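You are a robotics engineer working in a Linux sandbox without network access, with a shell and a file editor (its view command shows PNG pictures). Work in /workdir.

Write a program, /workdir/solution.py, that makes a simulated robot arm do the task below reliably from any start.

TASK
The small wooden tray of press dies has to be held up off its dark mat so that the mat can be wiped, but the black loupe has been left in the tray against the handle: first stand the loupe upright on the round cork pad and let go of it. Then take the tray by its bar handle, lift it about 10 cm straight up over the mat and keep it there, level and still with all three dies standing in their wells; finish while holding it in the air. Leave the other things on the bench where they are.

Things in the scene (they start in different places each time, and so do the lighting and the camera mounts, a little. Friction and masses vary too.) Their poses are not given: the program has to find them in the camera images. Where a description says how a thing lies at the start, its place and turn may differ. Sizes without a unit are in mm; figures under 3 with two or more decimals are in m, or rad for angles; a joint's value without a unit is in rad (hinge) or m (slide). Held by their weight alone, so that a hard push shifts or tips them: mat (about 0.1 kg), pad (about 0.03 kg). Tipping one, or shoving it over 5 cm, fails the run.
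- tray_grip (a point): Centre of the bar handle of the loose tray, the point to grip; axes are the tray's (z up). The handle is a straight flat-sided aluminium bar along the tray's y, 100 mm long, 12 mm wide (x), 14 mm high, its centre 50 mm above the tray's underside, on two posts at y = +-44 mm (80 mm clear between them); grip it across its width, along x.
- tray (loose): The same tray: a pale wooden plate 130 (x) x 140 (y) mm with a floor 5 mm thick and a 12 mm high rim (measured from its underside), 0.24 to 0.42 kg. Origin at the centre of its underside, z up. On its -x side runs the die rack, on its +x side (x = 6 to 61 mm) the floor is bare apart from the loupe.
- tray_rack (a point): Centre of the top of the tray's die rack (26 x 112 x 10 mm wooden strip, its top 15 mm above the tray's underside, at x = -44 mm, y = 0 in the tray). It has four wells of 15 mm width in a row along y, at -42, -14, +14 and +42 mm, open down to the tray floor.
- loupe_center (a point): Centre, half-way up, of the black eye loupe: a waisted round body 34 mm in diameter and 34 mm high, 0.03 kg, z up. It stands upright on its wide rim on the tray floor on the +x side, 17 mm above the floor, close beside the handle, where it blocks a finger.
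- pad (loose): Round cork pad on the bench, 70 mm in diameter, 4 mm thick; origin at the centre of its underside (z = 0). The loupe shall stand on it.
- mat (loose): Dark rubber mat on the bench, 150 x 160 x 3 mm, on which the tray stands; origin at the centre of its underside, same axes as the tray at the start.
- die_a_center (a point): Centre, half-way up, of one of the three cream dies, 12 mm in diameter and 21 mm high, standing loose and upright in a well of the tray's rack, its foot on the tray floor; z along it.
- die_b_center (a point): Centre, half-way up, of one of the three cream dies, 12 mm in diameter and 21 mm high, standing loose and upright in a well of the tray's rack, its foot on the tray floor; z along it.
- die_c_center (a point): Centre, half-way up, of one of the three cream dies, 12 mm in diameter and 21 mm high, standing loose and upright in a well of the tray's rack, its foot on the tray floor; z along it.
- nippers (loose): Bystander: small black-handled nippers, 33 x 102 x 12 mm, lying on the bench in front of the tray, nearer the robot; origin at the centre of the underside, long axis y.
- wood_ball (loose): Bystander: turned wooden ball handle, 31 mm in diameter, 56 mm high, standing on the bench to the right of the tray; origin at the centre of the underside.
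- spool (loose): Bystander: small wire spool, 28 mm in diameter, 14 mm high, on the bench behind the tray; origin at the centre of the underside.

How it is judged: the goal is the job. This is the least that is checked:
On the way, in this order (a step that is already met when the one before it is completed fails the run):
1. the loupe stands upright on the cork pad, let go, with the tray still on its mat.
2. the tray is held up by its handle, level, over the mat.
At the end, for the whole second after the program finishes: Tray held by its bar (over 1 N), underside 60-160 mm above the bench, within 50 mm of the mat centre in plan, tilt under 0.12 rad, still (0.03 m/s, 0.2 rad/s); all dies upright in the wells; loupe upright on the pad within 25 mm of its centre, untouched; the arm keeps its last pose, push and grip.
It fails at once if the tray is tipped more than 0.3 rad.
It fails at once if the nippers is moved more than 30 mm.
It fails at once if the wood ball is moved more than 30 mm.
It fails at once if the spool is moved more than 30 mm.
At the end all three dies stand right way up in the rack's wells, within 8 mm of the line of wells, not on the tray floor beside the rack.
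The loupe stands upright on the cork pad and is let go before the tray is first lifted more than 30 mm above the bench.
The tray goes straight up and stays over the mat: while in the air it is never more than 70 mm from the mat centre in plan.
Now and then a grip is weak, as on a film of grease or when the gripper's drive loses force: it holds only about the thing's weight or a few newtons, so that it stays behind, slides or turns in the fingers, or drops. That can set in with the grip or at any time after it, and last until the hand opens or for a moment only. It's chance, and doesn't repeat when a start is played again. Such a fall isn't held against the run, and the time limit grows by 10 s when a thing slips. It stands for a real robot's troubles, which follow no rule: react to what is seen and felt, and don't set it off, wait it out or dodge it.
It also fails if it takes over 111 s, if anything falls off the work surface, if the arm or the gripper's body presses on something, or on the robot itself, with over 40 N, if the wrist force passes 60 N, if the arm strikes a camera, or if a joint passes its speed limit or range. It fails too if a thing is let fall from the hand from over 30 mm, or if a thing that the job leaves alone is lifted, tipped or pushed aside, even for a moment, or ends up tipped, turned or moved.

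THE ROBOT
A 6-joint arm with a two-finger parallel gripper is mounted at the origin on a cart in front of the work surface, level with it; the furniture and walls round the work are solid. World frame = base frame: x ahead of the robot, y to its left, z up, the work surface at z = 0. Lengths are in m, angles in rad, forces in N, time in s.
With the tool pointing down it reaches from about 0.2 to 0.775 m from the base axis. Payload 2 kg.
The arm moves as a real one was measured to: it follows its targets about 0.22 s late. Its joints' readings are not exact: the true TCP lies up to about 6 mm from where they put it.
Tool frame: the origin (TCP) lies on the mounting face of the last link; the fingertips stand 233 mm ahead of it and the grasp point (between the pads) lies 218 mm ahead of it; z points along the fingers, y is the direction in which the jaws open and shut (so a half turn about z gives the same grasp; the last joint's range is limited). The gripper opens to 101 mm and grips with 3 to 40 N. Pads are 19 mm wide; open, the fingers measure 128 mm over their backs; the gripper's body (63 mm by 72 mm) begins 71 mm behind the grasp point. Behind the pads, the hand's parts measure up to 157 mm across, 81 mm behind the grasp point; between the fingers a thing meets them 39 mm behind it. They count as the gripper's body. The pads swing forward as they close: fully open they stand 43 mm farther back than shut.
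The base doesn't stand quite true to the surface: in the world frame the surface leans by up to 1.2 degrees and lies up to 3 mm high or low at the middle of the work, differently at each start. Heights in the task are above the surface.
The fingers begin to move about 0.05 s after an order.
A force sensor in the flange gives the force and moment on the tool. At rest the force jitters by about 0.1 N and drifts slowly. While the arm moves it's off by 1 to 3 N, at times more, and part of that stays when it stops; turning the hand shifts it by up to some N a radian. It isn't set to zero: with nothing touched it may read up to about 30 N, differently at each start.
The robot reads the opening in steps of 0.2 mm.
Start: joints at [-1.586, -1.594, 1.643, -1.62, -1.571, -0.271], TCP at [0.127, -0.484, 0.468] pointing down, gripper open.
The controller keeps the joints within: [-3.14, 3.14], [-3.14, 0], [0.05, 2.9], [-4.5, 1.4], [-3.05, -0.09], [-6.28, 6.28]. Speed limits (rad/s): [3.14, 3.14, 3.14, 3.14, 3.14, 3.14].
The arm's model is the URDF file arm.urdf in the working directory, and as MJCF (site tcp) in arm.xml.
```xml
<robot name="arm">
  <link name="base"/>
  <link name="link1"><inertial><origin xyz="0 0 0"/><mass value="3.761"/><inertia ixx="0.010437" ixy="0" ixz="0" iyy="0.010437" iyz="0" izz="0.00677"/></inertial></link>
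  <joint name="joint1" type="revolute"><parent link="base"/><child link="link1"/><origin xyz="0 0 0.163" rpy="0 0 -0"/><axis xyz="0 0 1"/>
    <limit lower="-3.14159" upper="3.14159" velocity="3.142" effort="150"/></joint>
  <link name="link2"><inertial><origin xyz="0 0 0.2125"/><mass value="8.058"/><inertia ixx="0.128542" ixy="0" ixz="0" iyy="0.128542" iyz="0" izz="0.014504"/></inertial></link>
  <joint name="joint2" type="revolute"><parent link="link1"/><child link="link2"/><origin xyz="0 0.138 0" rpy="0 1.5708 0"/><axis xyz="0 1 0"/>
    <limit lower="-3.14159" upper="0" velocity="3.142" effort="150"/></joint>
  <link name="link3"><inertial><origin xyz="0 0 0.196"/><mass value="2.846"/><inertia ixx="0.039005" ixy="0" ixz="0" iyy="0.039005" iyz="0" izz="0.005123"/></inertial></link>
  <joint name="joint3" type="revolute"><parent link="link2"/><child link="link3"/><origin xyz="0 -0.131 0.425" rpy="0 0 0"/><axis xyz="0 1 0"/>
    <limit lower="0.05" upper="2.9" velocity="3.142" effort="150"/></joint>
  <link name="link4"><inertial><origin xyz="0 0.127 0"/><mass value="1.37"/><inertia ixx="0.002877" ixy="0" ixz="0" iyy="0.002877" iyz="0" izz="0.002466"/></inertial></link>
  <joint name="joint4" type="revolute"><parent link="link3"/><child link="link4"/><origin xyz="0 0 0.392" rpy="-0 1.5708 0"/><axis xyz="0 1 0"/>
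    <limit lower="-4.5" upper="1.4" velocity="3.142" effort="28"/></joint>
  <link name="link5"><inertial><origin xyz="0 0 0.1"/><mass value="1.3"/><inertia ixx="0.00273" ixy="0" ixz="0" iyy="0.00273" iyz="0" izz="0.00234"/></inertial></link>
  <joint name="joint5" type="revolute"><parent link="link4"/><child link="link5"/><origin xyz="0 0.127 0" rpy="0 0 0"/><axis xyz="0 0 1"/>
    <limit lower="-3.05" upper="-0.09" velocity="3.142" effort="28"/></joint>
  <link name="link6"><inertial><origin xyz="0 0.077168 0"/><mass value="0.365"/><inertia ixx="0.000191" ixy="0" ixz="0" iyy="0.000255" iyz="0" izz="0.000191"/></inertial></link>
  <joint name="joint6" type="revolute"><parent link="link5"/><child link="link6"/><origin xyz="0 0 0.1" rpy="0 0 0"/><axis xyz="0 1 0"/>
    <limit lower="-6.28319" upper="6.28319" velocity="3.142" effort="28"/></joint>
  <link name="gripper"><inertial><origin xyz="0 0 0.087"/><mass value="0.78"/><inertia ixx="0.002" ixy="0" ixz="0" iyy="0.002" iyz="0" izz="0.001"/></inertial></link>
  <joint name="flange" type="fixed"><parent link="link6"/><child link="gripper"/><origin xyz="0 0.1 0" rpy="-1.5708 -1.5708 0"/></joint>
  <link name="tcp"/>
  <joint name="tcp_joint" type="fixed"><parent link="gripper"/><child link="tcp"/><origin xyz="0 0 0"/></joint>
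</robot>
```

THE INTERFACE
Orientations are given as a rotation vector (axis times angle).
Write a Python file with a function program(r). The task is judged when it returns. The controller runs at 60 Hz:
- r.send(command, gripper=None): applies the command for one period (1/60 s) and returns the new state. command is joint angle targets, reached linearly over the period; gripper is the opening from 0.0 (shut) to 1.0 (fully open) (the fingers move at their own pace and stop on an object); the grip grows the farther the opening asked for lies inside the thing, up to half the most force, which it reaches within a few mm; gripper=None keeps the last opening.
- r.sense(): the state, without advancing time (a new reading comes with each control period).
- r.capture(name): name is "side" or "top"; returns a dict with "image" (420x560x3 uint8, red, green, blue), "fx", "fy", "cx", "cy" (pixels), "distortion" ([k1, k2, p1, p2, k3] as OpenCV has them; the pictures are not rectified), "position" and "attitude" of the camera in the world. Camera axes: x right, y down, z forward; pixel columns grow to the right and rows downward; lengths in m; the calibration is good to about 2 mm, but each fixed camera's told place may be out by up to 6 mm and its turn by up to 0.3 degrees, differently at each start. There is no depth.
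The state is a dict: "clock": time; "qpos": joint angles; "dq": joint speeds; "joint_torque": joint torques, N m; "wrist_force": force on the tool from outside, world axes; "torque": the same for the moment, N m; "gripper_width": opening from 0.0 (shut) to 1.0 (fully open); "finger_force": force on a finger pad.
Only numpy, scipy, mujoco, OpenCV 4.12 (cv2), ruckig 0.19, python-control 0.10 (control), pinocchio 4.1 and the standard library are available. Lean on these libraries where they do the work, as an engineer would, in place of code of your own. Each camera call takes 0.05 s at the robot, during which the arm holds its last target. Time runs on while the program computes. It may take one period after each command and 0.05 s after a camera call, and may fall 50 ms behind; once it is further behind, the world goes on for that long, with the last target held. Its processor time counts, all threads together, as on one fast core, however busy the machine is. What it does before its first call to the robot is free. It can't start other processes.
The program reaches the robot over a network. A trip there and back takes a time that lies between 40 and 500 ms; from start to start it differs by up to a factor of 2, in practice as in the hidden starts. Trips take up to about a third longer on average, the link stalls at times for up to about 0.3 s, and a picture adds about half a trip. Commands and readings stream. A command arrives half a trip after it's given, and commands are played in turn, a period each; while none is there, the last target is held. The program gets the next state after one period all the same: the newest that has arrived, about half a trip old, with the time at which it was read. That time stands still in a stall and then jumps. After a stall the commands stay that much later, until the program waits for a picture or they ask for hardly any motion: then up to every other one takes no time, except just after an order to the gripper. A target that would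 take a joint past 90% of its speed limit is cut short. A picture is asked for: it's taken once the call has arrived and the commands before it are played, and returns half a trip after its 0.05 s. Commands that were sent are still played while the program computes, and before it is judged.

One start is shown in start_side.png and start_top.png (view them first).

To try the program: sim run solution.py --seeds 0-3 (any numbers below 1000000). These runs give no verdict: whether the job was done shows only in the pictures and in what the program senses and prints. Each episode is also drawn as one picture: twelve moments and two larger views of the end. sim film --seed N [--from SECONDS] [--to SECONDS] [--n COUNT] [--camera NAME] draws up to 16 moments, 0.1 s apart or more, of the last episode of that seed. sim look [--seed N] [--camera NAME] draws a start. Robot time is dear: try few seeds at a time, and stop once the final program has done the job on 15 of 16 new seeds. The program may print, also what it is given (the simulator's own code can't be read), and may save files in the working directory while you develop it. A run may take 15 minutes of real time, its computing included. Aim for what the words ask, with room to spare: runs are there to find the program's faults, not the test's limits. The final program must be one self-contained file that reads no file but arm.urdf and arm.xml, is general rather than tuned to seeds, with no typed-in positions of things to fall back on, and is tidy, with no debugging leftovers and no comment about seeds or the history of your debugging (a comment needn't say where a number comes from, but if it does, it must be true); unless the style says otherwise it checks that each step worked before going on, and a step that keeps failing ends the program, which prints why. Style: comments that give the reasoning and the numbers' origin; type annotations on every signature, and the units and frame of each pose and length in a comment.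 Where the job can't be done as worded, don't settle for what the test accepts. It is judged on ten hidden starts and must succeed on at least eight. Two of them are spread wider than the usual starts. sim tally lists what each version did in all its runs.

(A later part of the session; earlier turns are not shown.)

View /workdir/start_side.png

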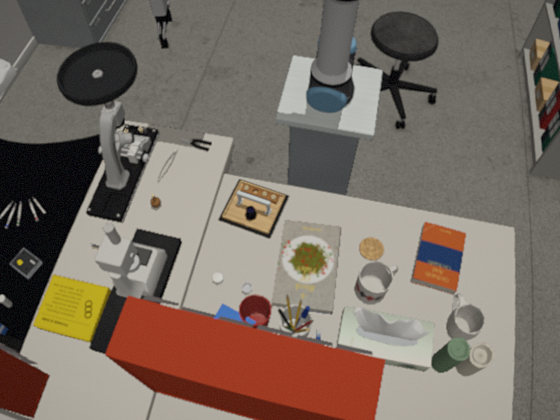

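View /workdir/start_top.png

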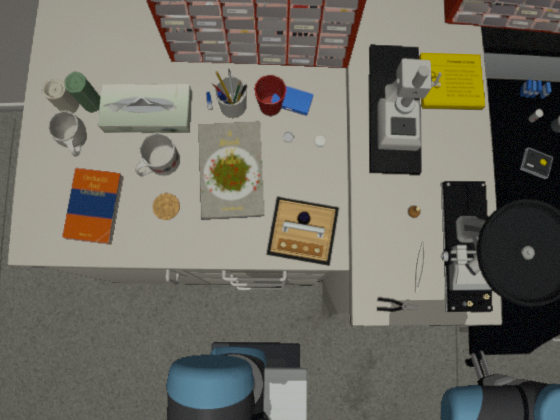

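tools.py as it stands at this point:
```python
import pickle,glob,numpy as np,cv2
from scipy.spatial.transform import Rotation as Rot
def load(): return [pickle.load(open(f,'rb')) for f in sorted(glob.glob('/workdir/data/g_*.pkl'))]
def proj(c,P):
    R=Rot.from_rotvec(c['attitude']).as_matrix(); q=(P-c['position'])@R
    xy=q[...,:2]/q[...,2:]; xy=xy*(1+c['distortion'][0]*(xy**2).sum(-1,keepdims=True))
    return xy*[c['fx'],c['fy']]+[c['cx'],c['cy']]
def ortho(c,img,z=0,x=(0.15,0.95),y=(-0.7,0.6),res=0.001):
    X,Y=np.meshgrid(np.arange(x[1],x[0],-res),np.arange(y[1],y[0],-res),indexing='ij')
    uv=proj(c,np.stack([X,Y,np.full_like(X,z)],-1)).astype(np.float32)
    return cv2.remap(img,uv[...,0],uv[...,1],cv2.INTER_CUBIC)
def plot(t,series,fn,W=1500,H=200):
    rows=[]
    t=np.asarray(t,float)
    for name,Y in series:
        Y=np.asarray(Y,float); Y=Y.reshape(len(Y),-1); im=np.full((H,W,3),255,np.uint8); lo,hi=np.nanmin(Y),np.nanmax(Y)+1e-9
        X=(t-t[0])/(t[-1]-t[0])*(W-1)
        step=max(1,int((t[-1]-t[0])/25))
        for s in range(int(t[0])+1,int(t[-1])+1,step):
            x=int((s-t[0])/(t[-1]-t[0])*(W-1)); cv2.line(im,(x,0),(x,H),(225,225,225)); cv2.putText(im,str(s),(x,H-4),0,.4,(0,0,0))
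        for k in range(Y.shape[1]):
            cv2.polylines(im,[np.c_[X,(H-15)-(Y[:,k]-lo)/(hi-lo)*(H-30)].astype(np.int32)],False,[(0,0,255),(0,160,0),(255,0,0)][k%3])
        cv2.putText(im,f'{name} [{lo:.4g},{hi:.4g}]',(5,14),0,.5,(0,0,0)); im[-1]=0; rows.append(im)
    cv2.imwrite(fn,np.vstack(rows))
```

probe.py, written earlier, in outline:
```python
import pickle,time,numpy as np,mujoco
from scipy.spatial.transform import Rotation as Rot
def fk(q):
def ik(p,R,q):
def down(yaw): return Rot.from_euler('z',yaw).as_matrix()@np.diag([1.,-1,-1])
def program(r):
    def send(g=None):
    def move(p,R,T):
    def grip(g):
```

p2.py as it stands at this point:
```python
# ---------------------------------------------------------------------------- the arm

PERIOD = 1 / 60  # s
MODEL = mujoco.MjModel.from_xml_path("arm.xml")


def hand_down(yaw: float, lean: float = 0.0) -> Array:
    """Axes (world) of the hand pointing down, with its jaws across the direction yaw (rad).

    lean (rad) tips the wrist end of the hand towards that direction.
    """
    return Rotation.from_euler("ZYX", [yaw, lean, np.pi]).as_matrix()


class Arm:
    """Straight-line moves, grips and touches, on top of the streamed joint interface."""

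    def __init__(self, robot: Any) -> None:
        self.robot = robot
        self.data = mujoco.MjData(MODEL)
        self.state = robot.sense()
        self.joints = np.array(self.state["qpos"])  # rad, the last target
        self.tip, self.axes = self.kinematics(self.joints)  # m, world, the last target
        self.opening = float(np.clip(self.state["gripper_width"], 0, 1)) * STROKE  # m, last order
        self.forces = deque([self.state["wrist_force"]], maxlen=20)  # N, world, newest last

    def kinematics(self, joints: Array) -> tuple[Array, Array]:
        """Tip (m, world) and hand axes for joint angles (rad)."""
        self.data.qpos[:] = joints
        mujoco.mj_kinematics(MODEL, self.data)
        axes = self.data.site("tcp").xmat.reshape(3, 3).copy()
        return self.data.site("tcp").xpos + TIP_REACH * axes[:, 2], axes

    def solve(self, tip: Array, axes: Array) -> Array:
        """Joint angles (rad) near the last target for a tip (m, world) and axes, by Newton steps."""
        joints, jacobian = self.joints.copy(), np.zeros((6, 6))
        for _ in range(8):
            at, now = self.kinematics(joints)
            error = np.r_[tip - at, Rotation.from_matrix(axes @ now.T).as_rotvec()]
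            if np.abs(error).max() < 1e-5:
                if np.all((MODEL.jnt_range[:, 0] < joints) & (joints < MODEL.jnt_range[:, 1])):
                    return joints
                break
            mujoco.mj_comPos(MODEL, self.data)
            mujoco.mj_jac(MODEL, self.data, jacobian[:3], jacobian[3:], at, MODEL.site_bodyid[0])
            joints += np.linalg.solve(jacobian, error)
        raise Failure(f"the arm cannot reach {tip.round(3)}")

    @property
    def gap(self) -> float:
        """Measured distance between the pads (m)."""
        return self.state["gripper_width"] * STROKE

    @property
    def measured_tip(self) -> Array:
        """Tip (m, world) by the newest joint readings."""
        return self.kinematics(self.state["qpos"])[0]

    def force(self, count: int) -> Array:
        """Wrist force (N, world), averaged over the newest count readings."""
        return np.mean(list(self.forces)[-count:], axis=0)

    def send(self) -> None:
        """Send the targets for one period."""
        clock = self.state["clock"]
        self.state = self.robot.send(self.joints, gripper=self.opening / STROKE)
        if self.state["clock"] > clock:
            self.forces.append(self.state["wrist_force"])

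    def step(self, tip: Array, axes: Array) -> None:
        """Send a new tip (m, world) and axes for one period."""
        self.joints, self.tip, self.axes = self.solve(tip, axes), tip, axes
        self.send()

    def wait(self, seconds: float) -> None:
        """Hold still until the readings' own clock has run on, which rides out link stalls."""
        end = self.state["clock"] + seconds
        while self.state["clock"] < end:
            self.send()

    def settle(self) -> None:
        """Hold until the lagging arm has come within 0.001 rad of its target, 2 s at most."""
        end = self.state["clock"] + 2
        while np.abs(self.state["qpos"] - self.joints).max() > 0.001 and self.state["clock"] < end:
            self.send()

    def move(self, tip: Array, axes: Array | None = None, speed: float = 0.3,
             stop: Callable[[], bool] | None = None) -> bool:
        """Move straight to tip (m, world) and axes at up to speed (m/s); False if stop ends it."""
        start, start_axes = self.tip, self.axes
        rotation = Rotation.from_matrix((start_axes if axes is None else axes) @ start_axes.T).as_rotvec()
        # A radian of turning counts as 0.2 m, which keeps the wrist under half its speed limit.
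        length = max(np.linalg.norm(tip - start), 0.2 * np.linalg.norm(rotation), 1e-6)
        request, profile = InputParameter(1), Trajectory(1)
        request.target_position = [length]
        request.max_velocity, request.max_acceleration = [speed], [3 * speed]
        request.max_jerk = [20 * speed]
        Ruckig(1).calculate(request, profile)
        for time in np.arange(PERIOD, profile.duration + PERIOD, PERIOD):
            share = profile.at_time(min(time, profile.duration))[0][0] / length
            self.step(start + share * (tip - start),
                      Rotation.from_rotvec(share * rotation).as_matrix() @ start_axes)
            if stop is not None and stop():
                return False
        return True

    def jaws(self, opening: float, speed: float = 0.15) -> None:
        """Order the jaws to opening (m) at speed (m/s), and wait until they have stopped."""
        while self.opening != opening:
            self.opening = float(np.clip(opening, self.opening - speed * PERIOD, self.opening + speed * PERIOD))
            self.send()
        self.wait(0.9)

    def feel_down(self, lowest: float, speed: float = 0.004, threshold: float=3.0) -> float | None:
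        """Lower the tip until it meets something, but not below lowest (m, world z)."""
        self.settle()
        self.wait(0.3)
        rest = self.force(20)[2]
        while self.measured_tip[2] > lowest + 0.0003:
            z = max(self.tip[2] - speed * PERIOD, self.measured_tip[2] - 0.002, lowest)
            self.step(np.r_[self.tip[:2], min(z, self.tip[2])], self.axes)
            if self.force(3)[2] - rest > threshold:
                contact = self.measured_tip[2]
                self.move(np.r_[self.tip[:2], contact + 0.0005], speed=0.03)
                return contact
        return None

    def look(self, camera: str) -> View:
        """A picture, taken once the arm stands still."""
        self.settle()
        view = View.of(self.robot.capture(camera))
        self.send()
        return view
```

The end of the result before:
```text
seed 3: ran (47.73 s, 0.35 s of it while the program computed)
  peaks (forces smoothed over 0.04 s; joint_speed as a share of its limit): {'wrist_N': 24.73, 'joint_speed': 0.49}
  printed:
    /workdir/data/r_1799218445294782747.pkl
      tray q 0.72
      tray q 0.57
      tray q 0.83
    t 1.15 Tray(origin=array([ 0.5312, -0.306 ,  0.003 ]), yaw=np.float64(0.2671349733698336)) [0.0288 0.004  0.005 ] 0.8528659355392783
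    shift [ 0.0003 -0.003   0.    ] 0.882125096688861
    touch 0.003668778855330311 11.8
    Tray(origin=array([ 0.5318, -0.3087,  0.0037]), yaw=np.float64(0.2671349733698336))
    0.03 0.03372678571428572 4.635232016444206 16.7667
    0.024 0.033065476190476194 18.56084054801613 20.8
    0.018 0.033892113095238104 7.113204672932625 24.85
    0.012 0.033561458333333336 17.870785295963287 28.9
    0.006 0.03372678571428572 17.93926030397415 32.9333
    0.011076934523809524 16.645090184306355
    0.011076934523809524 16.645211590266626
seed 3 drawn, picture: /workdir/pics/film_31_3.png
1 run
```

```bash
cd /workdir; cat > pl.py <<'E'
from tools import *; import sys
from probe import fk
f=sys.argv[1] if sys.argv[1]!='-' else sorted(glob.glob('data/r_*'))[-1]
log,pics=pickle.load(open(f,'rb'))
if len(sys.argv)>2: log=[l for l in log if float(sys.argv[2])<l[2]['clock']<float(sys.argv[3])]
t=[l[2]['clock'] for l in log]; g=lambda k:np.array([l[2][k] for l in log])
P=np.array([fk(l[0])[0] for l in log]); Q=np.array([fk(q)[0] for q in g('qpos')])
plot(t,[('F',g('wrist_force')-g('wrist_force')[0]),('T',g('torque')-g('torque')[0]),('z',np.c_[Q[:,2],P[:,2]]),('xy',Q[:,:2]-Q[0,:2]),('w',np.c_[g('gripper_width'),[l[1] for l in log]]*101),('ff',g('finger_force'))],sys.argv[4] if len(sys.argv)>4 else '/tmp/a.png')
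E
python pl.py - 7 48 /tmp/a.png; python pl.py - 9.5 12.7 /tmp/b.png; python pl.py - 38 46 /tmp/c.png
```

View /tmp/a.png

View /tmp/b.png

View /tmp/c.png

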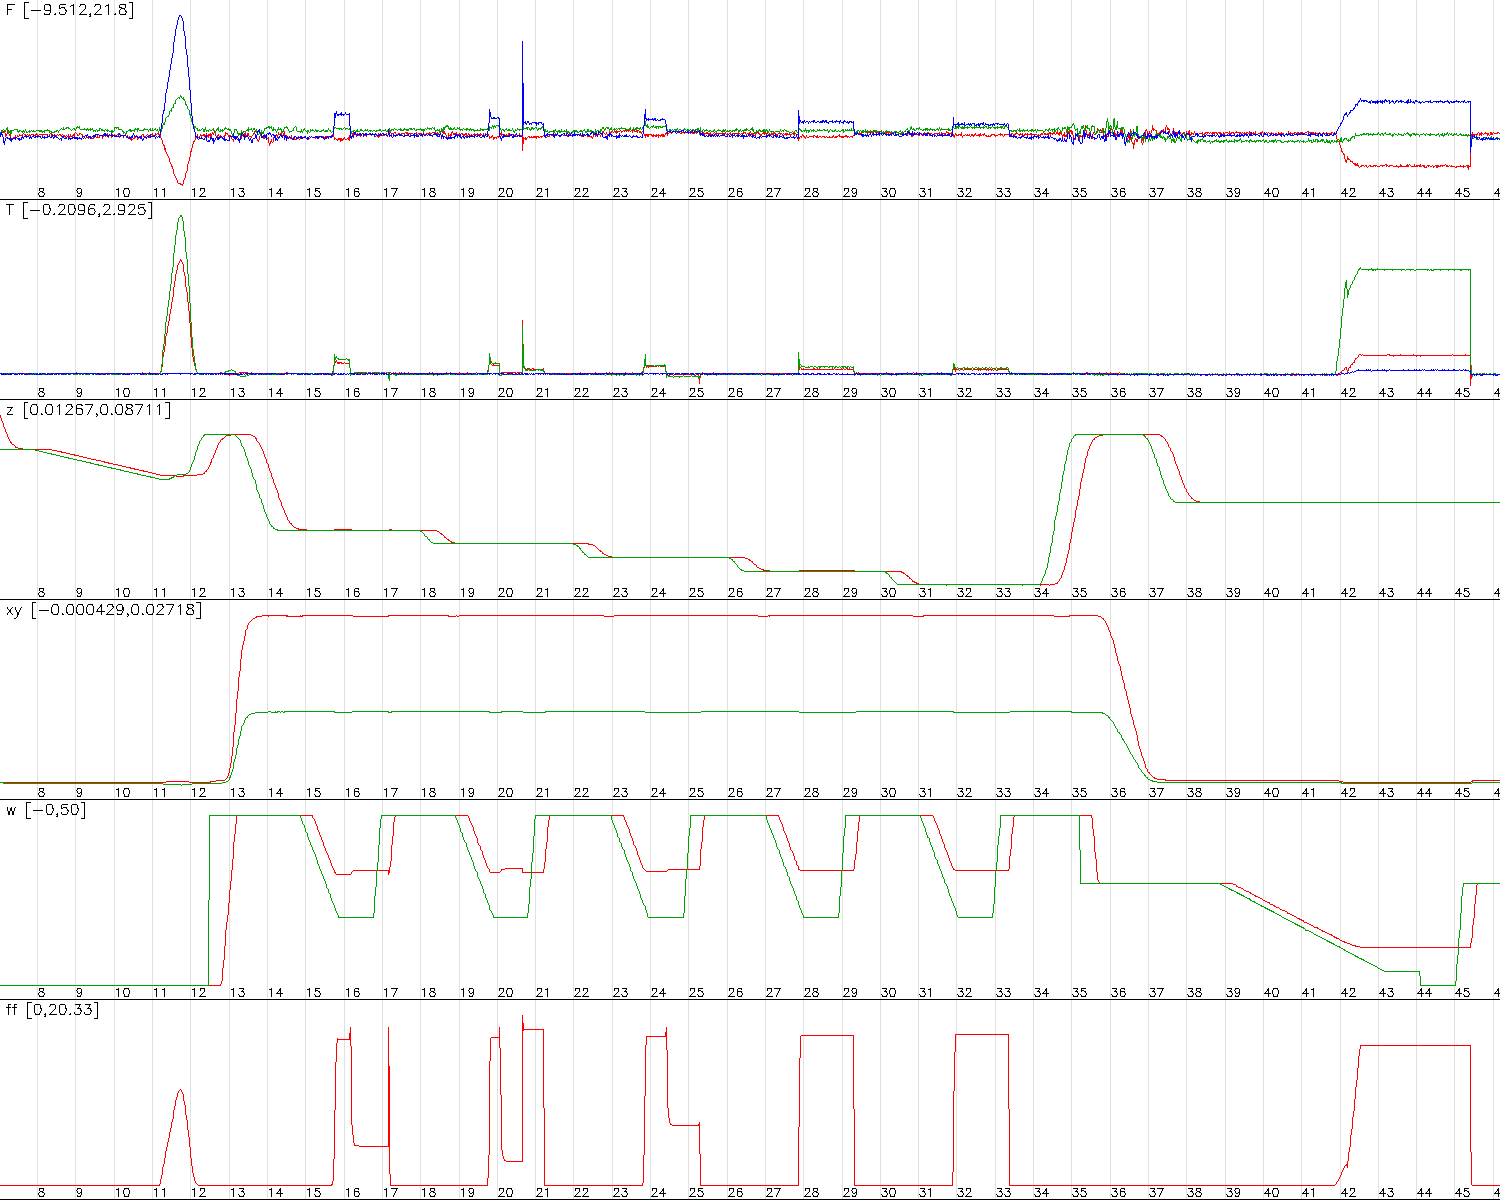

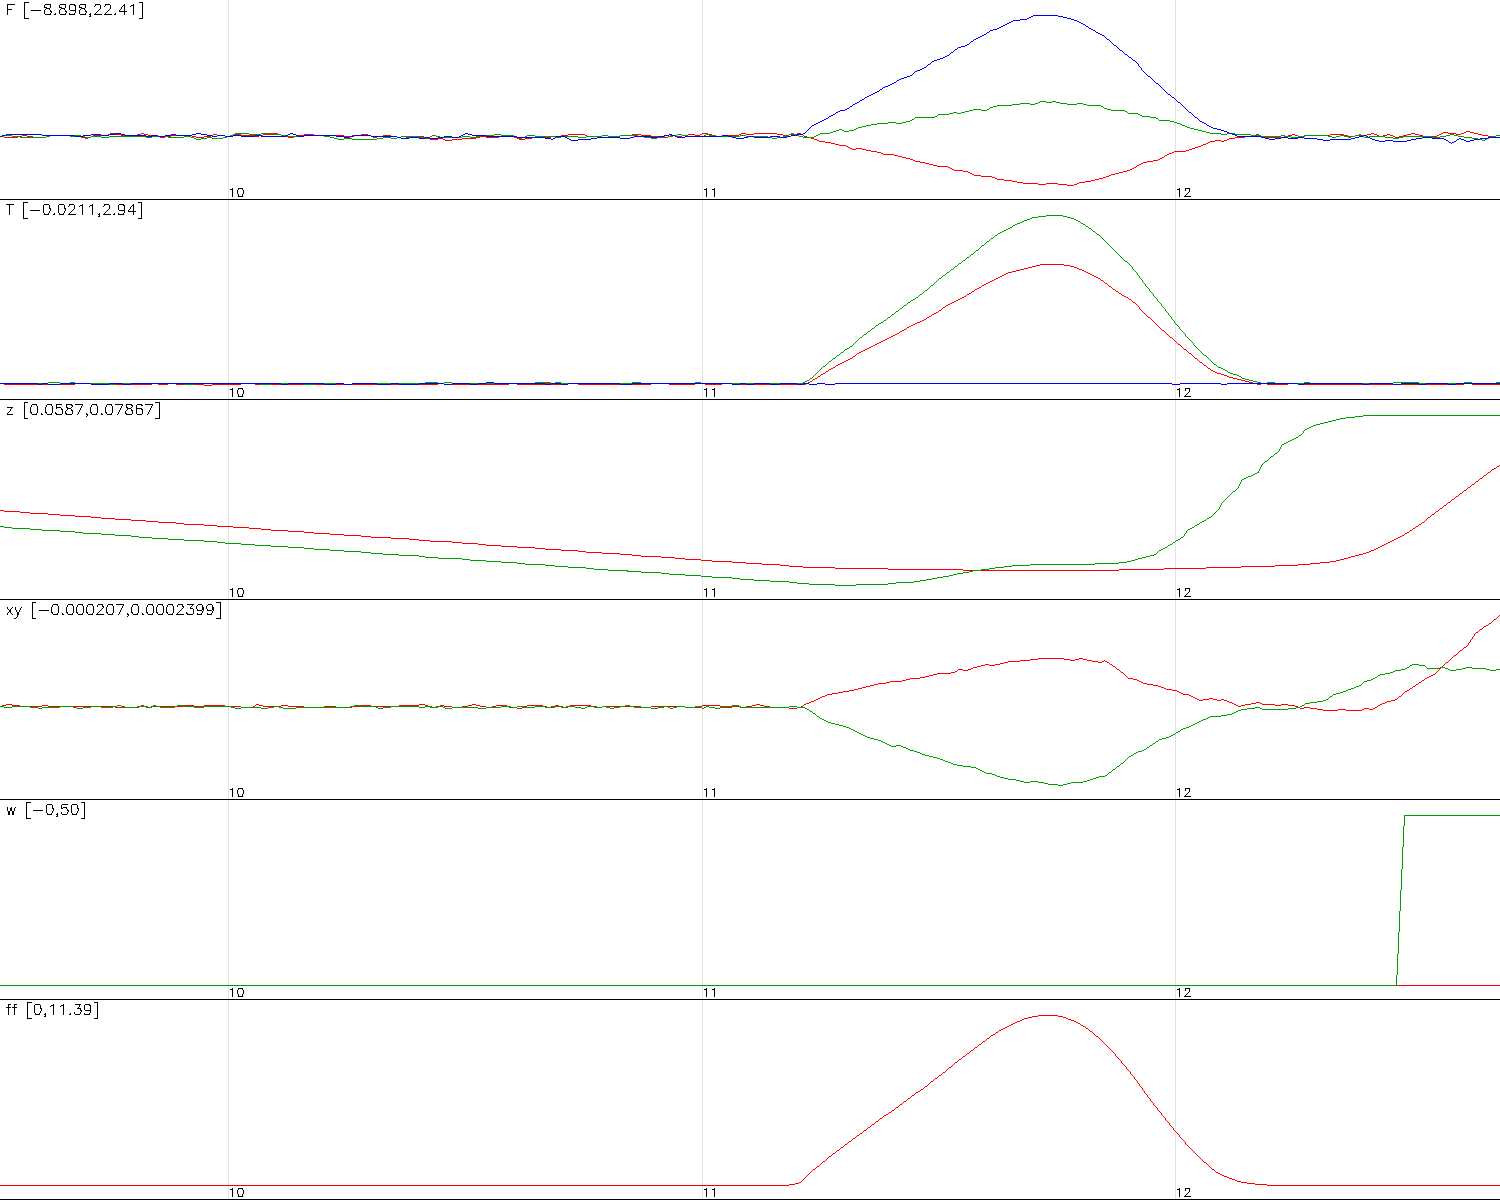

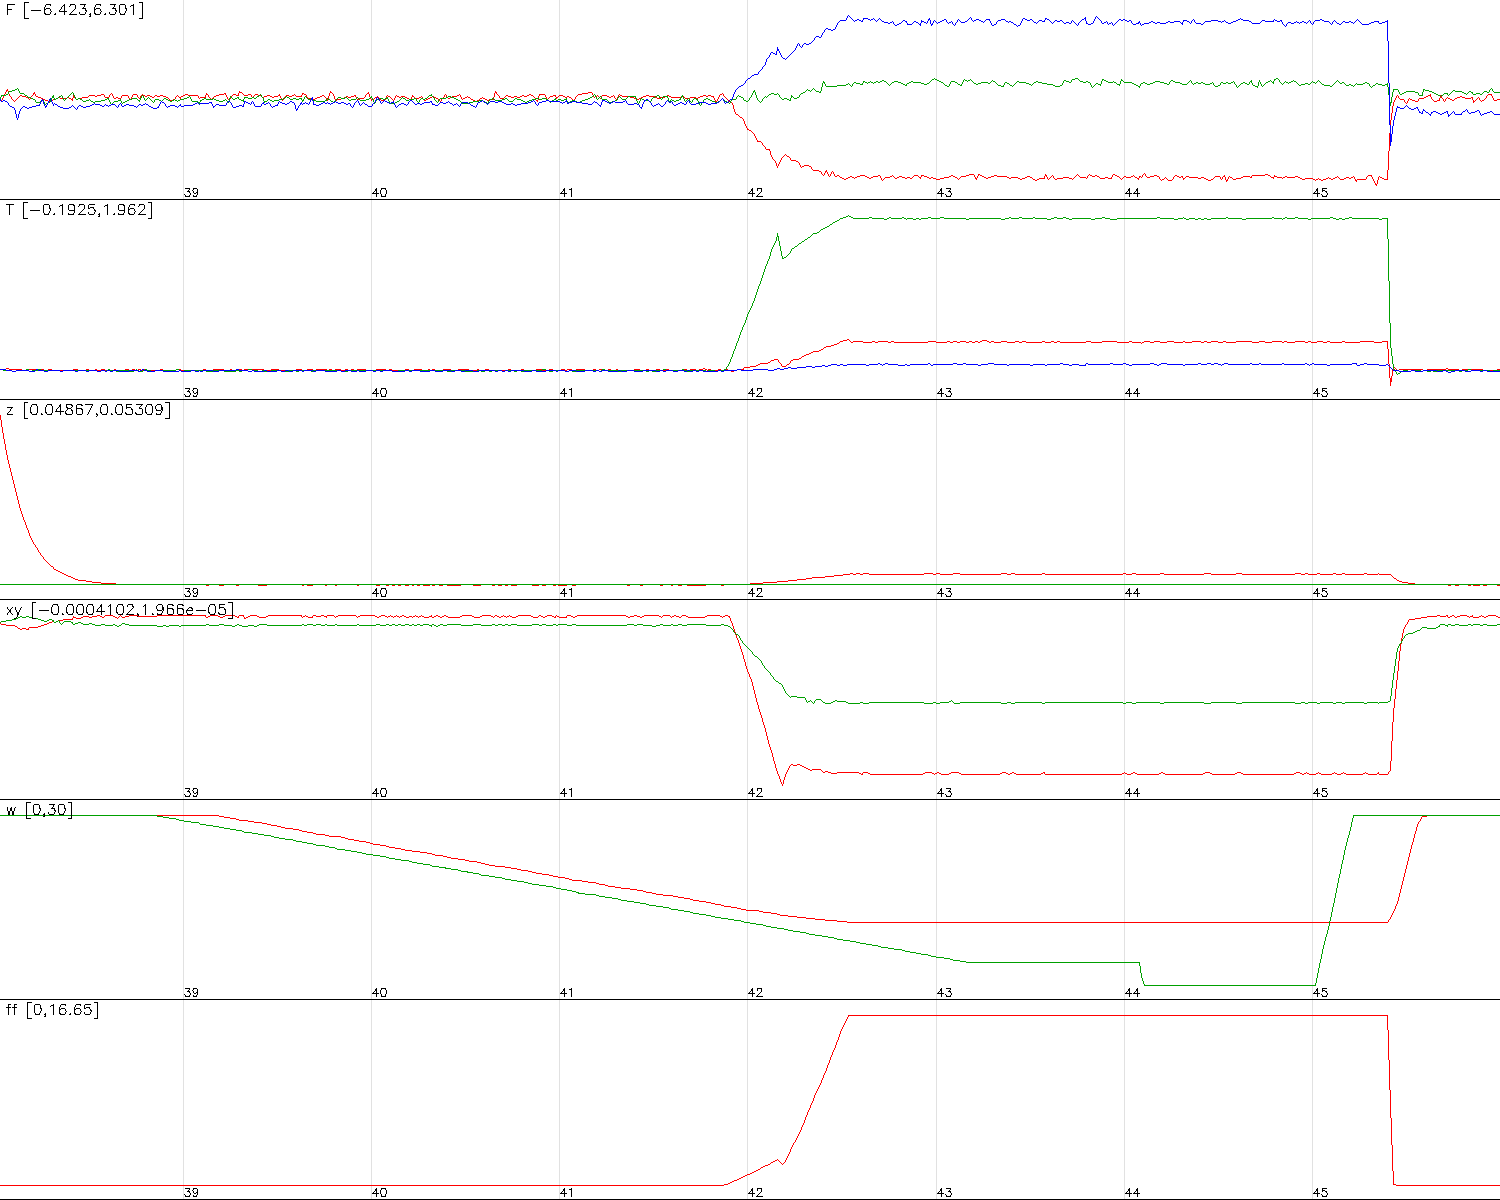

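```bash
cd /workdir; python - <<'E'
s=open('p2.py').read()
a=s.index("    def jaws(");b=s.index("    def look(")
s=s[:a]+'''    def jaws(self, opening: float, speed: float = 0.15) -> None:
        """Order the jaws to opening (m) at speed (m/s), and wait until they are there or grip."""
        while self.opening != opening:
            stride = speed * PERIOD
            self.opening = float(np.clip(opening, self.opening - stride, self.opening + stride))
            self.send()
        closing, end = opening < self.gap, self.state["clock"] + 1.2
        while self.state["clock"] < end and abs(self.gap - opening) > 0.0005:
            if closing and self.state["finger_force"] > FIRM:
                break
            self.send()

    def holds(self, width: float) -> bool:
        """Whether something about width (m) wide is still between the pads."""
        return self.gap > width - 0.004 and self.state["finger_force"] > 0

    def holds_firmly(self, width: float) -> bool:
        """Whether it is also gripped with about the full force."""
        return self.holds(width) and self.state["finger_force"] > FIRM

    def reach(self, tip: Array, speed: float = 0.05) -> bool:
        """Move the open hand to tip (m, world) among things; back off if it meets one."""
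        self.settle()
        start, rest = self.tip, self.force(10)

        def bumped() -> bool:
            return self.state["finger_force"] > 3 or np.linalg.norm(self.force(3) - rest) > 7

        clear = self.move(tip, speed=speed, stop=bumped)
        end = self.state["clock"] + 2
        while clear and np.linalg.norm(self.measured_tip - tip) > 0.0005 and self.state["clock"] < end:
            self.send()
            clear = not bumped()
        if not clear:
            self.move(start, speed=0.15)
        return clear

    def feel_down(self, lowest: float, threshold: float) -> float | None:
        """Lower the tip until the force rises by threshold (N), but not below lowest (m, world).

        Returns the tip's height (m, world) at the touch, where the hand is then left, or None.
        The target never leads the measured tip by over 2.5 mm. Whatever the link's delay, that
        bounds the force, at the 13 N/mm measured on the bar, to about 30 N.
        """
        self.settle()
        self.wait(0.15)
        end = self.state["clock"] + 3 + (self.tip[2] - lowest) / 0.002
        while self.measured_tip[2] > lowest + 0.0003 and self.state["clock"] < end:
            z = max(self.tip[2] - 0.006 * PERIOD, self.measured_tip[2] - 0.0025, lowest)
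            self.step(np.r_[self.tip[:2], min(z, self.tip[2])], self.axes)
            # The sensor wanders, so the rise is taken against the last half second only.
            if self.force(2)[2] - np.median([force[2] for force in self.forces]) > threshold:
                contact = self.measured_tip[2]
                self.step(np.r_[self.tip[:2], (contact + self.tip[2]) / 2], self.axes)
                self.step(np.r_[self.tip[:2], contact], self.axes)
                return contact
        return None

'''+s[b:]
s=s.replace('MODEL = mujoco','FIRM = 12.0  # N on a pad; a sound grip was measured at 16 to 19, weak ones at 3 to 7\nMODEL = mujoco').replace("maxlen=20","maxlen=30")
open('p2.py','w').write(s)
E
cat > p3.py <<'E'
# ---------------------------------------------------------------------------- the job

OVER_BAR = 0.075  # m above the tray's underside: tips, or a carried loupe, clear the bar by 18 mm
OUT_OF_SIGHT = 0.17  # m above a thing: the hand no longer hides it from the side camera
LOUPE_GAP = 0.048  # m, jaws open round the loupe
LOUPE_GRIP = 0.006  # m, fingertips above the loupe's underside: nearly all of it is in the pads
BAR_GAP = 0.032  # m, jaws open round the bar; the fingers' backs stay short of the dies
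BAR_GRIP = 0.030  # m, tip above the tray's underside: the bar lies in the pads' upper half
SQUEEZE = 0.008  # m, ordered opening inside a thing; the force is full at about 4 mm
LIFT = 0.100  # m
FREE_X = 0.032  # m, tray frame: a loupe here clears the bar by 9 mm and the rim by 12 mm
TRIES = 6


class Job:
    """What is known of the scene, and the steps of the task."""

    def __init__(self, robot: Any) -> None:
        self.arm = Arm(robot)
        self.shifts = {"top": np.zeros(3), "side": np.zeros(3)}  # m, world: camera corrections
        self.survey()

    def say(self, message: str) -> None:
        print(f"{self.arm.state['clock']:5.1f} s  {message}")

    def look(self, camera: str) -> View:
        return self.arm.look(camera).shifted(self.shifts[camera])

    def survey(self) -> None:
        top, side = self.look("top"), self.look("side")
        tray = fit_tray(side, search_tray(top))
        loupe = search_loupe_in_tray(side, tray)
        tray = fit_tray(side, tray, loupe)
        top_tray = fit_tray(top, tray, loupe)
        ls = [t.to_local(fit_loupe(v, t.to_world(loupe), t.model(PLATE), t.model(BAR))[0]) for v,t in ((side,tray),(top,top_tray))]
        loupe=np.mean(ls,axis=0)
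        print(tray,top_tray,ls) #DEV
        _, xy = search(features(top.plan(PAD_HEIGHT)), PAD_TEMPLATE)
        top_pad = fit_pad(top, np.r_[xy, 0])
        pad = fit_pad(side, top_pad)
        shift = self.register(side, tray)
        side = side.shifted(shift)
        tray = Tray(tray.origin + shift, (tray.yaw + top_tray.yaw) / 2)
        self.mat = self.tray = replace(tray, origin=side.at_height(tray.origin, self.touch_bar(tray)))
        self.loupe = self.tray.to_world(loupe)
        self.shifts = {"side": shift, "top": self.tray.origin - top.at_height(top_tray.origin, self.tray.origin[2])}
        top = top.shifted(self.shifts["top"])
        self.pad = triangulate([(top, top_pad + self.shifts["top"]), (side, pad + shift)])
        self.say(f'{self.tray} {self.pad} {self.shifts}')

    def register(self, side: View, tray: Tray) -> Array:
        arm, gap = self.arm, 0.05
        grey = cv2.erode(side.image.mean(axis=2), np.ones((5, 5)))
        spots = tray.origin + grid(np.arange(-0.06, 0.101, 0.02), np.arange(0, 0.181, 0.02), 0.09)
        patch = grid(np.arange(-0.03, 0.031, 0.01), np.arange(-0.06, 0.061, 0.01), 0)
        spots = sorted(spots, key=lambda spot: -side.sample(grey, spot + patch).min())
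        arm.opening = gap
        arm.move(np.r_[spots[0][:2], OUT_OF_SIGHT], hand_down(0))
        for spot in spots[:3]:
            towards = side.position - spot
            arm.move(spot, hand_down(np.arctan2(towards[1], towards[0])))
            seen, quality = fit_fingers(self.look("side"), arm.tip, arm.axes, arm.gap)
            self.say(f'fingers {spot} {arm.tip-seen} {quality:.2f}')
            if quality > 0.6:
                return arm.tip - seen
        raise Failure("the side camera does not show the fingers")

    def touch_bar(self, tray: Tray) -> float:
        arm = self.arm
        arm.opening = 0.0
        arm.move(tray.to_world((0, 0, 0.09)), hand_down(tray.yaw))
        arm.move(tray.to_world((0, 0, BAR_TOP + 0.014)), speed=0.1)
        touch = arm.feel_down(tray.origin[2] + BAR_TOP - 0.016, 2.5)
        if touch is None:
            raise Failure("the fingers did not meet the tray's bar")
        arm.move(np.r_[arm.tip[:2], touch - BAR_TOP + OVER_BAR], speed=0.1)
        return touch - BAR_TOP

    def grip(self, width: float, gap: float) -> bool:
        arm = self.arm
        for _ in range(3):
            arm.jaws(width - SQUEEZE, speed=0.04)
            arm.wait(0.2)
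            if arm.holds_firmly(width):
                return True
            self.say(f"weak or empty grip ({arm.state['finger_force']:.0f} N, {1000 * arm.gap:.0f} mm)")
            arm.jaws(gap)
        return False

    def draw_out_loupe(self) -> None:
        arm, tray, lean, gap = self.arm, self.tray, 0.26, 0.044
        x, y, _ = tray.to_local(self.loupe)
        by_post = abs(y) + gap / 2 + 0.0135 > 0.038
        heel = max(x - 0.006, 0.0075 if by_post else 0.004)
        axes = hand_down(tray.yaw, lean)
        ends = tray.to_world((heel + FINGER_WIDTH / 2 * np.cos(lean), y, TRAY_FLOOR + 0.008))
        tip = ends + pad_setback(2 * LOUPE_RADIUS) * axes[:, 2]
        arm.opening = gap
        above = tip + axes[:, 2] * (tray.origin[2] + OVER_BAR - tip[2]) / axes[2, 2]
        arm.move(above, axes)
        if arm.reach(tip):
            if self.grip(2 * LOUPE_RADIUS, gap):
                arm.move(tip + turn(tray.yaw) @ (FREE_X - x, 0, 0.001), speed=0.04)
                arm.settle()
                arm.jaws(gap)
        else: self.say('bump')
        arm.move(arm.tip - 0.06 * axes[:, 2], speed=0.15)
        arm.move(tray.to_world((FREE_X, y, OUT_OF_SIGHT)), hand_down(tray.yaw))

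    def carry_loupe(self) -> None:
        arm, tray, width = self.arm, self.tray, 2 * LOUPE_RADIUS
        hold = (LOUPE_GRIP - pad_setback(width)) * UP
        x, y, z = tray.to_local(self.loupe)
        offset = turn(tray.yaw) @ (max(0.0215 - x, 0), 0, 0)
        tip = self.loupe + hold + offset
        height = tray.origin[2] + OVER_BAR
        arm.opening = LOUPE_GAP
        arm.move(np.r_[tip[:2], height], hand_down(tray.yaw))
        if not arm.reach(tip):
            self.say('bump')
        elif self.grip(width, LOUPE_GAP):
            lost = lambda: not arm.holds(width)
            out = tray.to_world((max(x, FREE_X-.003), y, z + 0.002)) + hold + offset
            over_pad = self.pad + hold + turn(-tray.yaw) @ offset + PAD_HEIGHT * UP
            ok = (arm.move(out, speed=0.05, stop=lost) and arm.move(np.r_[out[:2], height], speed=0.12, stop=lost)
                  and arm.move(np.r_[over_pad[:2], height], hand_down(0), speed=0.25, stop=lost)
                  and arm.move(over_pad + 0.012 * UP, speed=0.08, stop=lost))
            if ok:
                touch = arm.feel_down(over_pad[2] - 0.012, 2.5)
                self.say(f'pad touch {touch and touch-over_pad[2]}')
                arm.settle()
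            else: self.say('lost')
            arm.jaws(LOUPE_GAP + 0.004, speed=0.06)
        arm.move(np.r_[arm.tip[:2], max(arm.tip[2], 0.06)], speed=0.12)
        arm.move(np.r_[arm.tip[:2], OUT_OF_SIGHT])

    def loupe_to_pad(self) -> View:
        for _ in range(TRIES):
            if self.tray.to_local(self.loupe)[0] < 0.019:
                self.draw_out_loupe()
            else:
                self.carry_loupe()
            side = self.look("side")
            on, quality = fit_loupe(side, darkest(side, self.pad + grid(*[np.arange(-.03,.031,.002)]*2, .016)) - .012*UP, placed(PAD, self.pad), [])
            self.say(f'on pad {on-self.pad} {quality:.2f} {side.sample(side.image,on+.012*UP)}')
            if side.sample(side.image,on+.012*UP).mean()<70: return side
            self.loupe, quality = fit_loupe(side, self.tray.to_world(search_loupe_in_tray(side, self.tray)), self.tray.model(PLATE), self.tray.model(BAR))
            self.say(f'in tray {self.tray.to_local(self.loupe)} {quality:.2f} {side.sample(side.image,self.loupe+.012*UP)}')
            if side.sample(side.image,self.loupe+.012*UP).mean()>70: raise Failure('loupe lost')
        raise Failure("loupe")

    def hang(self, lifted: float) -> tuple[float, float]:
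        side, tray = self.look("side"), self.tray
        def model(p: Array) -> list[Part]:
            axes = turn(tray.yaw) @ Rotation.from_rotvec((p[1], 0, 0)).as_matrix()
            bar = tray.to_world((0, 0, BAR_Z + lifted - p[0]))
            return self.mat.model(MAT) + placed(PLATE[:2], bar - BAR_Z * axes[:, 2], axes)
        pixels = pixels_round(side, tray.to_world(box((0.055, 0, lifted), (0.04, 0.15, 0.024))), 2)
        p, quality = fit(side, model, np.zeros(2), pixels)
        self.say(f'hang {lifted} {p} {quality:.2f} ff {self.arm.state["finger_force"]:.1f}')
        return p

    def lift_tray(self, side: View) -> None:
        arm, width = self.arm, BAR_SIZE[0]
        for _ in range(TRIES):
            self.tray = tray = fit_tray(side, self.tray, mat=self.mat)
            self.say(f'{tray}')
            arm.opening = BAR_GAP
            tip = tray.to_world((0, 0, BAR_GRIP))
            arm.move(tray.to_world((0, 0, 0.12)), hand_down(tray.yaw + np.pi / 2))
            arm.move(tray.to_world((0, 0, OVER_BAR)), speed=0.15)
            if arm.reach(tip) and self.grip(width, BAR_GAP):
                weak = lambda: not arm.holds_firmly(width)
                ok = True
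                for lifted in (0.012, LIFT):
                    ok = ok and arm.move(tip + lifted * UP, speed=0.08, stop=weak)
                    if ok:
                        sag, roll = self.hang(lifted)
                        ok = sag < 0.006 and abs(roll) < 0.08 and not weak()
                if ok:
                    self.say('done')
                    return
                self.say(f'slip at {arm.tip[2]-tip[2]:.3f} {arm.gap:.4f} {arm.state["finger_force"]:.1f}')
                if arm.tip[2] > tip[2] + 0.03:
                    arm.move(tip + 0.03 * UP, speed=0.2)
                arm.settle()
                if arm.holds(width):
                    arm.feel_down(tip[2], 3.0)
                arm.jaws(BAR_GAP, speed=0.06)
            arm.move(tray.to_world((0, 0, OVER_BAR)), speed=0.12)
            arm.move(tray.to_world((0, 0, OUT_OF_SIGHT+.03)))
            side = self.look("side")
        raise Failure('tray')


def triangulate(sights: list[tuple[View, Array]]) -> Array:
    """The point (m, world) nearest to the cameras' lines of sight through the given points."""
    rays = [(point - view.position) / np.linalg.norm(point - view.position) for view, point in sights]
    across = [np.eye(3) - np.outer(ray, ray) for ray in rays]
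    return np.linalg.solve(sum(across), sum(a @ point for a, (_, point) in zip(across, sights)))


def program(r: Any) -> None:
    """Do the job; if a step keeps failing, say why and stop."""
    try:
        job = Job(r)
        job.lift_tray(job.loupe_to_pad())
    except Failure as reason:
        print(f"Stopped: {reason}")
E
cat p1.py p2.py p3.py devwrap.py > dev.py; time sim run dev.py --seeds 11-14
```

```text
seed 11: ran (59.98 s, 1.02 s of it while the program computed)
  peaks (forces smoothed over 0.04 s; joint_speed as a share of its limit): {'wrist_N': 38.86, 'joint_speed': 0.45}
  printed:
    /workdir/data/r_1799218737000834555.pkl
      tray q 0.63
      tray q 0.87
      tray q 0.83
    Tray(origin=array([ 0.4853, -0.2179,  0.003 ]), yaw=np.float64(-0.37684917463116274)) Tray(origin=array([ 0.4702, -0.2156,  0.003 ]), yaw=np.float64(-0.37755676176618236)) [array([0.0159, 0.0051, 0.005 ]), array([0.0163, 0.0059, 0.005 ])]
      7.2 s  fingers [ 0.5453 -0.0379  0.093 ] [-0.0019  0.0007  0.    ] 0.89
     14.7 s  Tray(origin=array([ 0.4843, -0.2168,  0.0046]), yaw=np.float64(-0.37720296819867255)) [0.5681 0.2018 0.0015] {'side': array([-0.0019,  0.0007,  0.    ]), 'top': array([ 0.0143, -0.0014,  0.    ])}
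     25.7 s  on pad [-0.0012 -0.      0.004 ] 0.77 [[151.7109 120.8164  89.6836]]
     25.7 s  in tray [0.0319 0.0061 0.005 ] 0.93 [[68.7285 61.8623 58.5205]]
     41.5 s  pad touch -0.0020209503374603146
     46.0 s  on pad [-0.0013 -0.0031  0.004 ] 0.84 [[61.917  58.6357 59.9424]]
      tray q 0.88
     46.0 s  Tray(origin=array([ 0.4856, -0.2159,  0.0046]), yaw=np.float64(-0.37648046815499514))
     55.1 s  hang 0.012 [-0.0009 -0.0413] 0.94 ff 17.4
     58.2 s  hang 0.1 [ 0.0001 -0.0628] 0.95 ff 17.4
     58.2 s  done
seed 12: stopped at 111.01 s: out of time (111.01 s, 0.76 s of it while the program computed)
  peaks (forces smoothed over 0.04 s; joint_speed as a share of its limit): {'wrist_N': 36.09, 'joint_speed': 0.48}
  printed:
    /workdir/data/r_1799218736992986077.pkl
      tray q 0.67
      tray q 0.88
      tray q 0.90
    Tray(origin=array([ 0.4845, -0.1759,  0.003 ]), yaw=np.float64(-0.2603092748443395)) Tray(origin=array([ 0.4871, -0.1709,  0.003 ]), yaw=np.float64(-0.2616615377621433)) [array([ 0.0063, -0.0011,  0.005 ]), array([ 0.0063, -0.0011,  0.005 ])]
      6.1 s  fingers [0.5045 0.0041 0.093 ] [ 0.0053 -0.001   0.    ] 0.86
     11.8 s  Tray(origin=array([ 0.4928, -0.1758,  0.0085]), yaw=np.float64(-0.2609854063032414)) [0.5126 0.2504 0.0028] {'side': array([ 0.0053, -0.001 ,  0.    ]), 'top': array([ 0.0066, -0.0053,  0.    ])}
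     21.8 s  on pad [0.0112 0.0127 0.004 ] 0.89 [[189.6094 147.625  106.2344]]
     21.8 s  in tray [0.0324 0.0018 0.005 ] 0.82 [[17.5742 12.0986 20.3623]]
     26.8 s  weak or empty grip (4 N, 34 mm)
     28.3 s  weak or empty grip (8 N, 34 mm)
     39.1 s  pad touch -0.001423395715544033
     43.0 s  on pad [ 0.0002 -0.0022  0.004 ] 0.86 [[12.6445 11.9453 16.6016]]
      tray q 0.83
     43.0 s  Tray(origin=array([ 0.4935, -0.1753,  0.0085]), yaw=np.float64(-0.2583827153799051))
     49.6 s  weak or empty grip (12 N, 12 mm)
     53.1 s  hang 0.012 [-0.0061 -0.057 ] 0.85 ff 17.5
     55.9 s  hang 0.1 [ 0.0072 -0.0218] 0.91 ff 17.5
     55.9 s  slip at 0.100 0.0114 17.5
      tray q 0.60
     68.1 s  Tray(origin=array([ 0.4958, -0.1767,  0.0085]), yaw=np.float64(-0.2698397227490845))
     75.3 s  hang 0.012 [-0.0065 -0.0301] 0.85 ff 17.5
     78.1 s  hang 0.1 [ 0.0071 -0.0044] 0.91 ff 17.5
     78.1 s  slip at 0.100 0.0114 17.5
      tray q 0.60
     90.3 s  Tray(origin=array([ 0.4982, -0.1773,  0.0085]), yaw=np.float64(-0.2767318675258261))
     97.4 s  hang 0.012 [-0.0066 -0.0342] 0.83 ff 17.5
    100.3 s  hang 0.1 [ 0.0069 -0.011 ] 0.92 ff 17.5
    100.3 s  slip at 0.100 0.0114 17.5
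seed 13: ran (40.05 s, 0.66 s of it while the program computed)
  peaks (forces smoothed over 0.04 s; joint_speed as a share of its limit): {'wrist_N': 35.21, 'joint_speed': 0.56}
  printed:
    /workdir/data/r_1799218736987176667.pkl
      tray q 0.68
      tray q 0.89
      tray q 0.94
    Tray(origin=array([ 0.5082, -0.1639,  0.003 ]), yaw=np.float64(-0.09675751187092563)) Tray(origin=array([ 0.5195, -0.1615,  0.003 ]), yaw=np.float64(-0.10032733199291133)) [array([ 0.0303, -0.0061,  0.005 ]), array([ 0.0311, -0.0059,  0.005 ])]
      6.1 s  fingers [ 0.5682 -0.0039  0.093 ] [ 0.0105 -0.0013  0.    ] 0.86
     11.9 s  Tray(origin=array([ 0.5208, -0.1646,  0.0068]), yaw=np.float64(-0.09854242193191848)) [0.4581 0.0141 0.0035] {'side': array([ 0.0105, -0.0013,  0.    ]), 'top': array([ 0.0019, -0.0033,  0.    ])}
     24.3 s  pad touch 0.0022696421523830876
     28.1 s  on pad [0.0002 0.0011 0.004 ] 0.80 [[14.875  15.665  15.9375]]
      tray q 0.90
     28.1 s  Tray(origin=array([ 0.5219, -0.1644,  0.0068]), yaw=np.float64(-0.09528704401005661))
     35.8 s  hang 0.012 [-0.0035 -0.0162] 0.83 ff 17.5
     38.5 s  hang 0.1 [ 0.0001 -0.0242] 0.85 ff 17.5
     38.5 s  done
seed 14: ran (41.68 s, 1.02 s of it while the program computed)
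  peaks (forces smoothed over 0.04 s; joint_speed as a share of its limit): {'wrist_N': 22.75, 'joint_speed': 0.58}
  printed:
    /workdir/data/r_1799218736962055669.pkl
      tray q 0.55
      tray q 0.71
      tray q 0.75
    Tray(origin=array([ 0.5713, -0.2843,  0.003 ]), yaw=np.float64(0.35733569012227906)) Tray(origin=array([ 0.5664, -0.2736,  0.003 ]), yaw=np.float64(0.3631590625350465)) [array([0.0309, 0.0055, 0.005 ]), array([0.0304, 0.0053, 0.005 ])]
      6.5 s  fingers [ 0.5313 -0.1243  0.093 ] [-0.0026  0.0005  0.    ] 0.91
     11.9 s  Tray(origin=array([ 0.5716, -0.2819,  0.009 ]), yaw=np.float64(0.36024737632866277)) [ 0.489   0.1542 -0.001 ] {'side': array([-0.0026,  0.0005,  0.    ]), 'top': array([ 0.0066, -0.0092,  0.    ])}
     25.0 s  pad touch 0.002396882530962782
     29.0 s  on pad [-0.0031 -0.0051  0.004 ] 0.75 [[ 9.9082 12.0918 11.7734]]
      tray q 0.66
     29.0 s  Tray(origin=array([ 0.5717, -0.2813,  0.009 ]), yaw=np.float64(0.3587709825055123))
     37.2 s  hang 0.012 [0.0006 0.0005] 0.58 ff 17.5
     40.0 s  hang 0.1 [ 0.002  -0.0005] 0.77 ff 17.5
     40.0 s  done
seed 11 drawn, picture: /workdir/pics/film_35_11.png
seed 12 drawn, picture: /workdir/pics/film_35_12.png
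seed 13 drawn, picture: /workdir/pics/film_35_13.png
seed 14 drawn, picture: /workdir/pics/film_35_14.png
4 run

real	4m42.103s
user	0m0.065s
sys	0m0.020s
```

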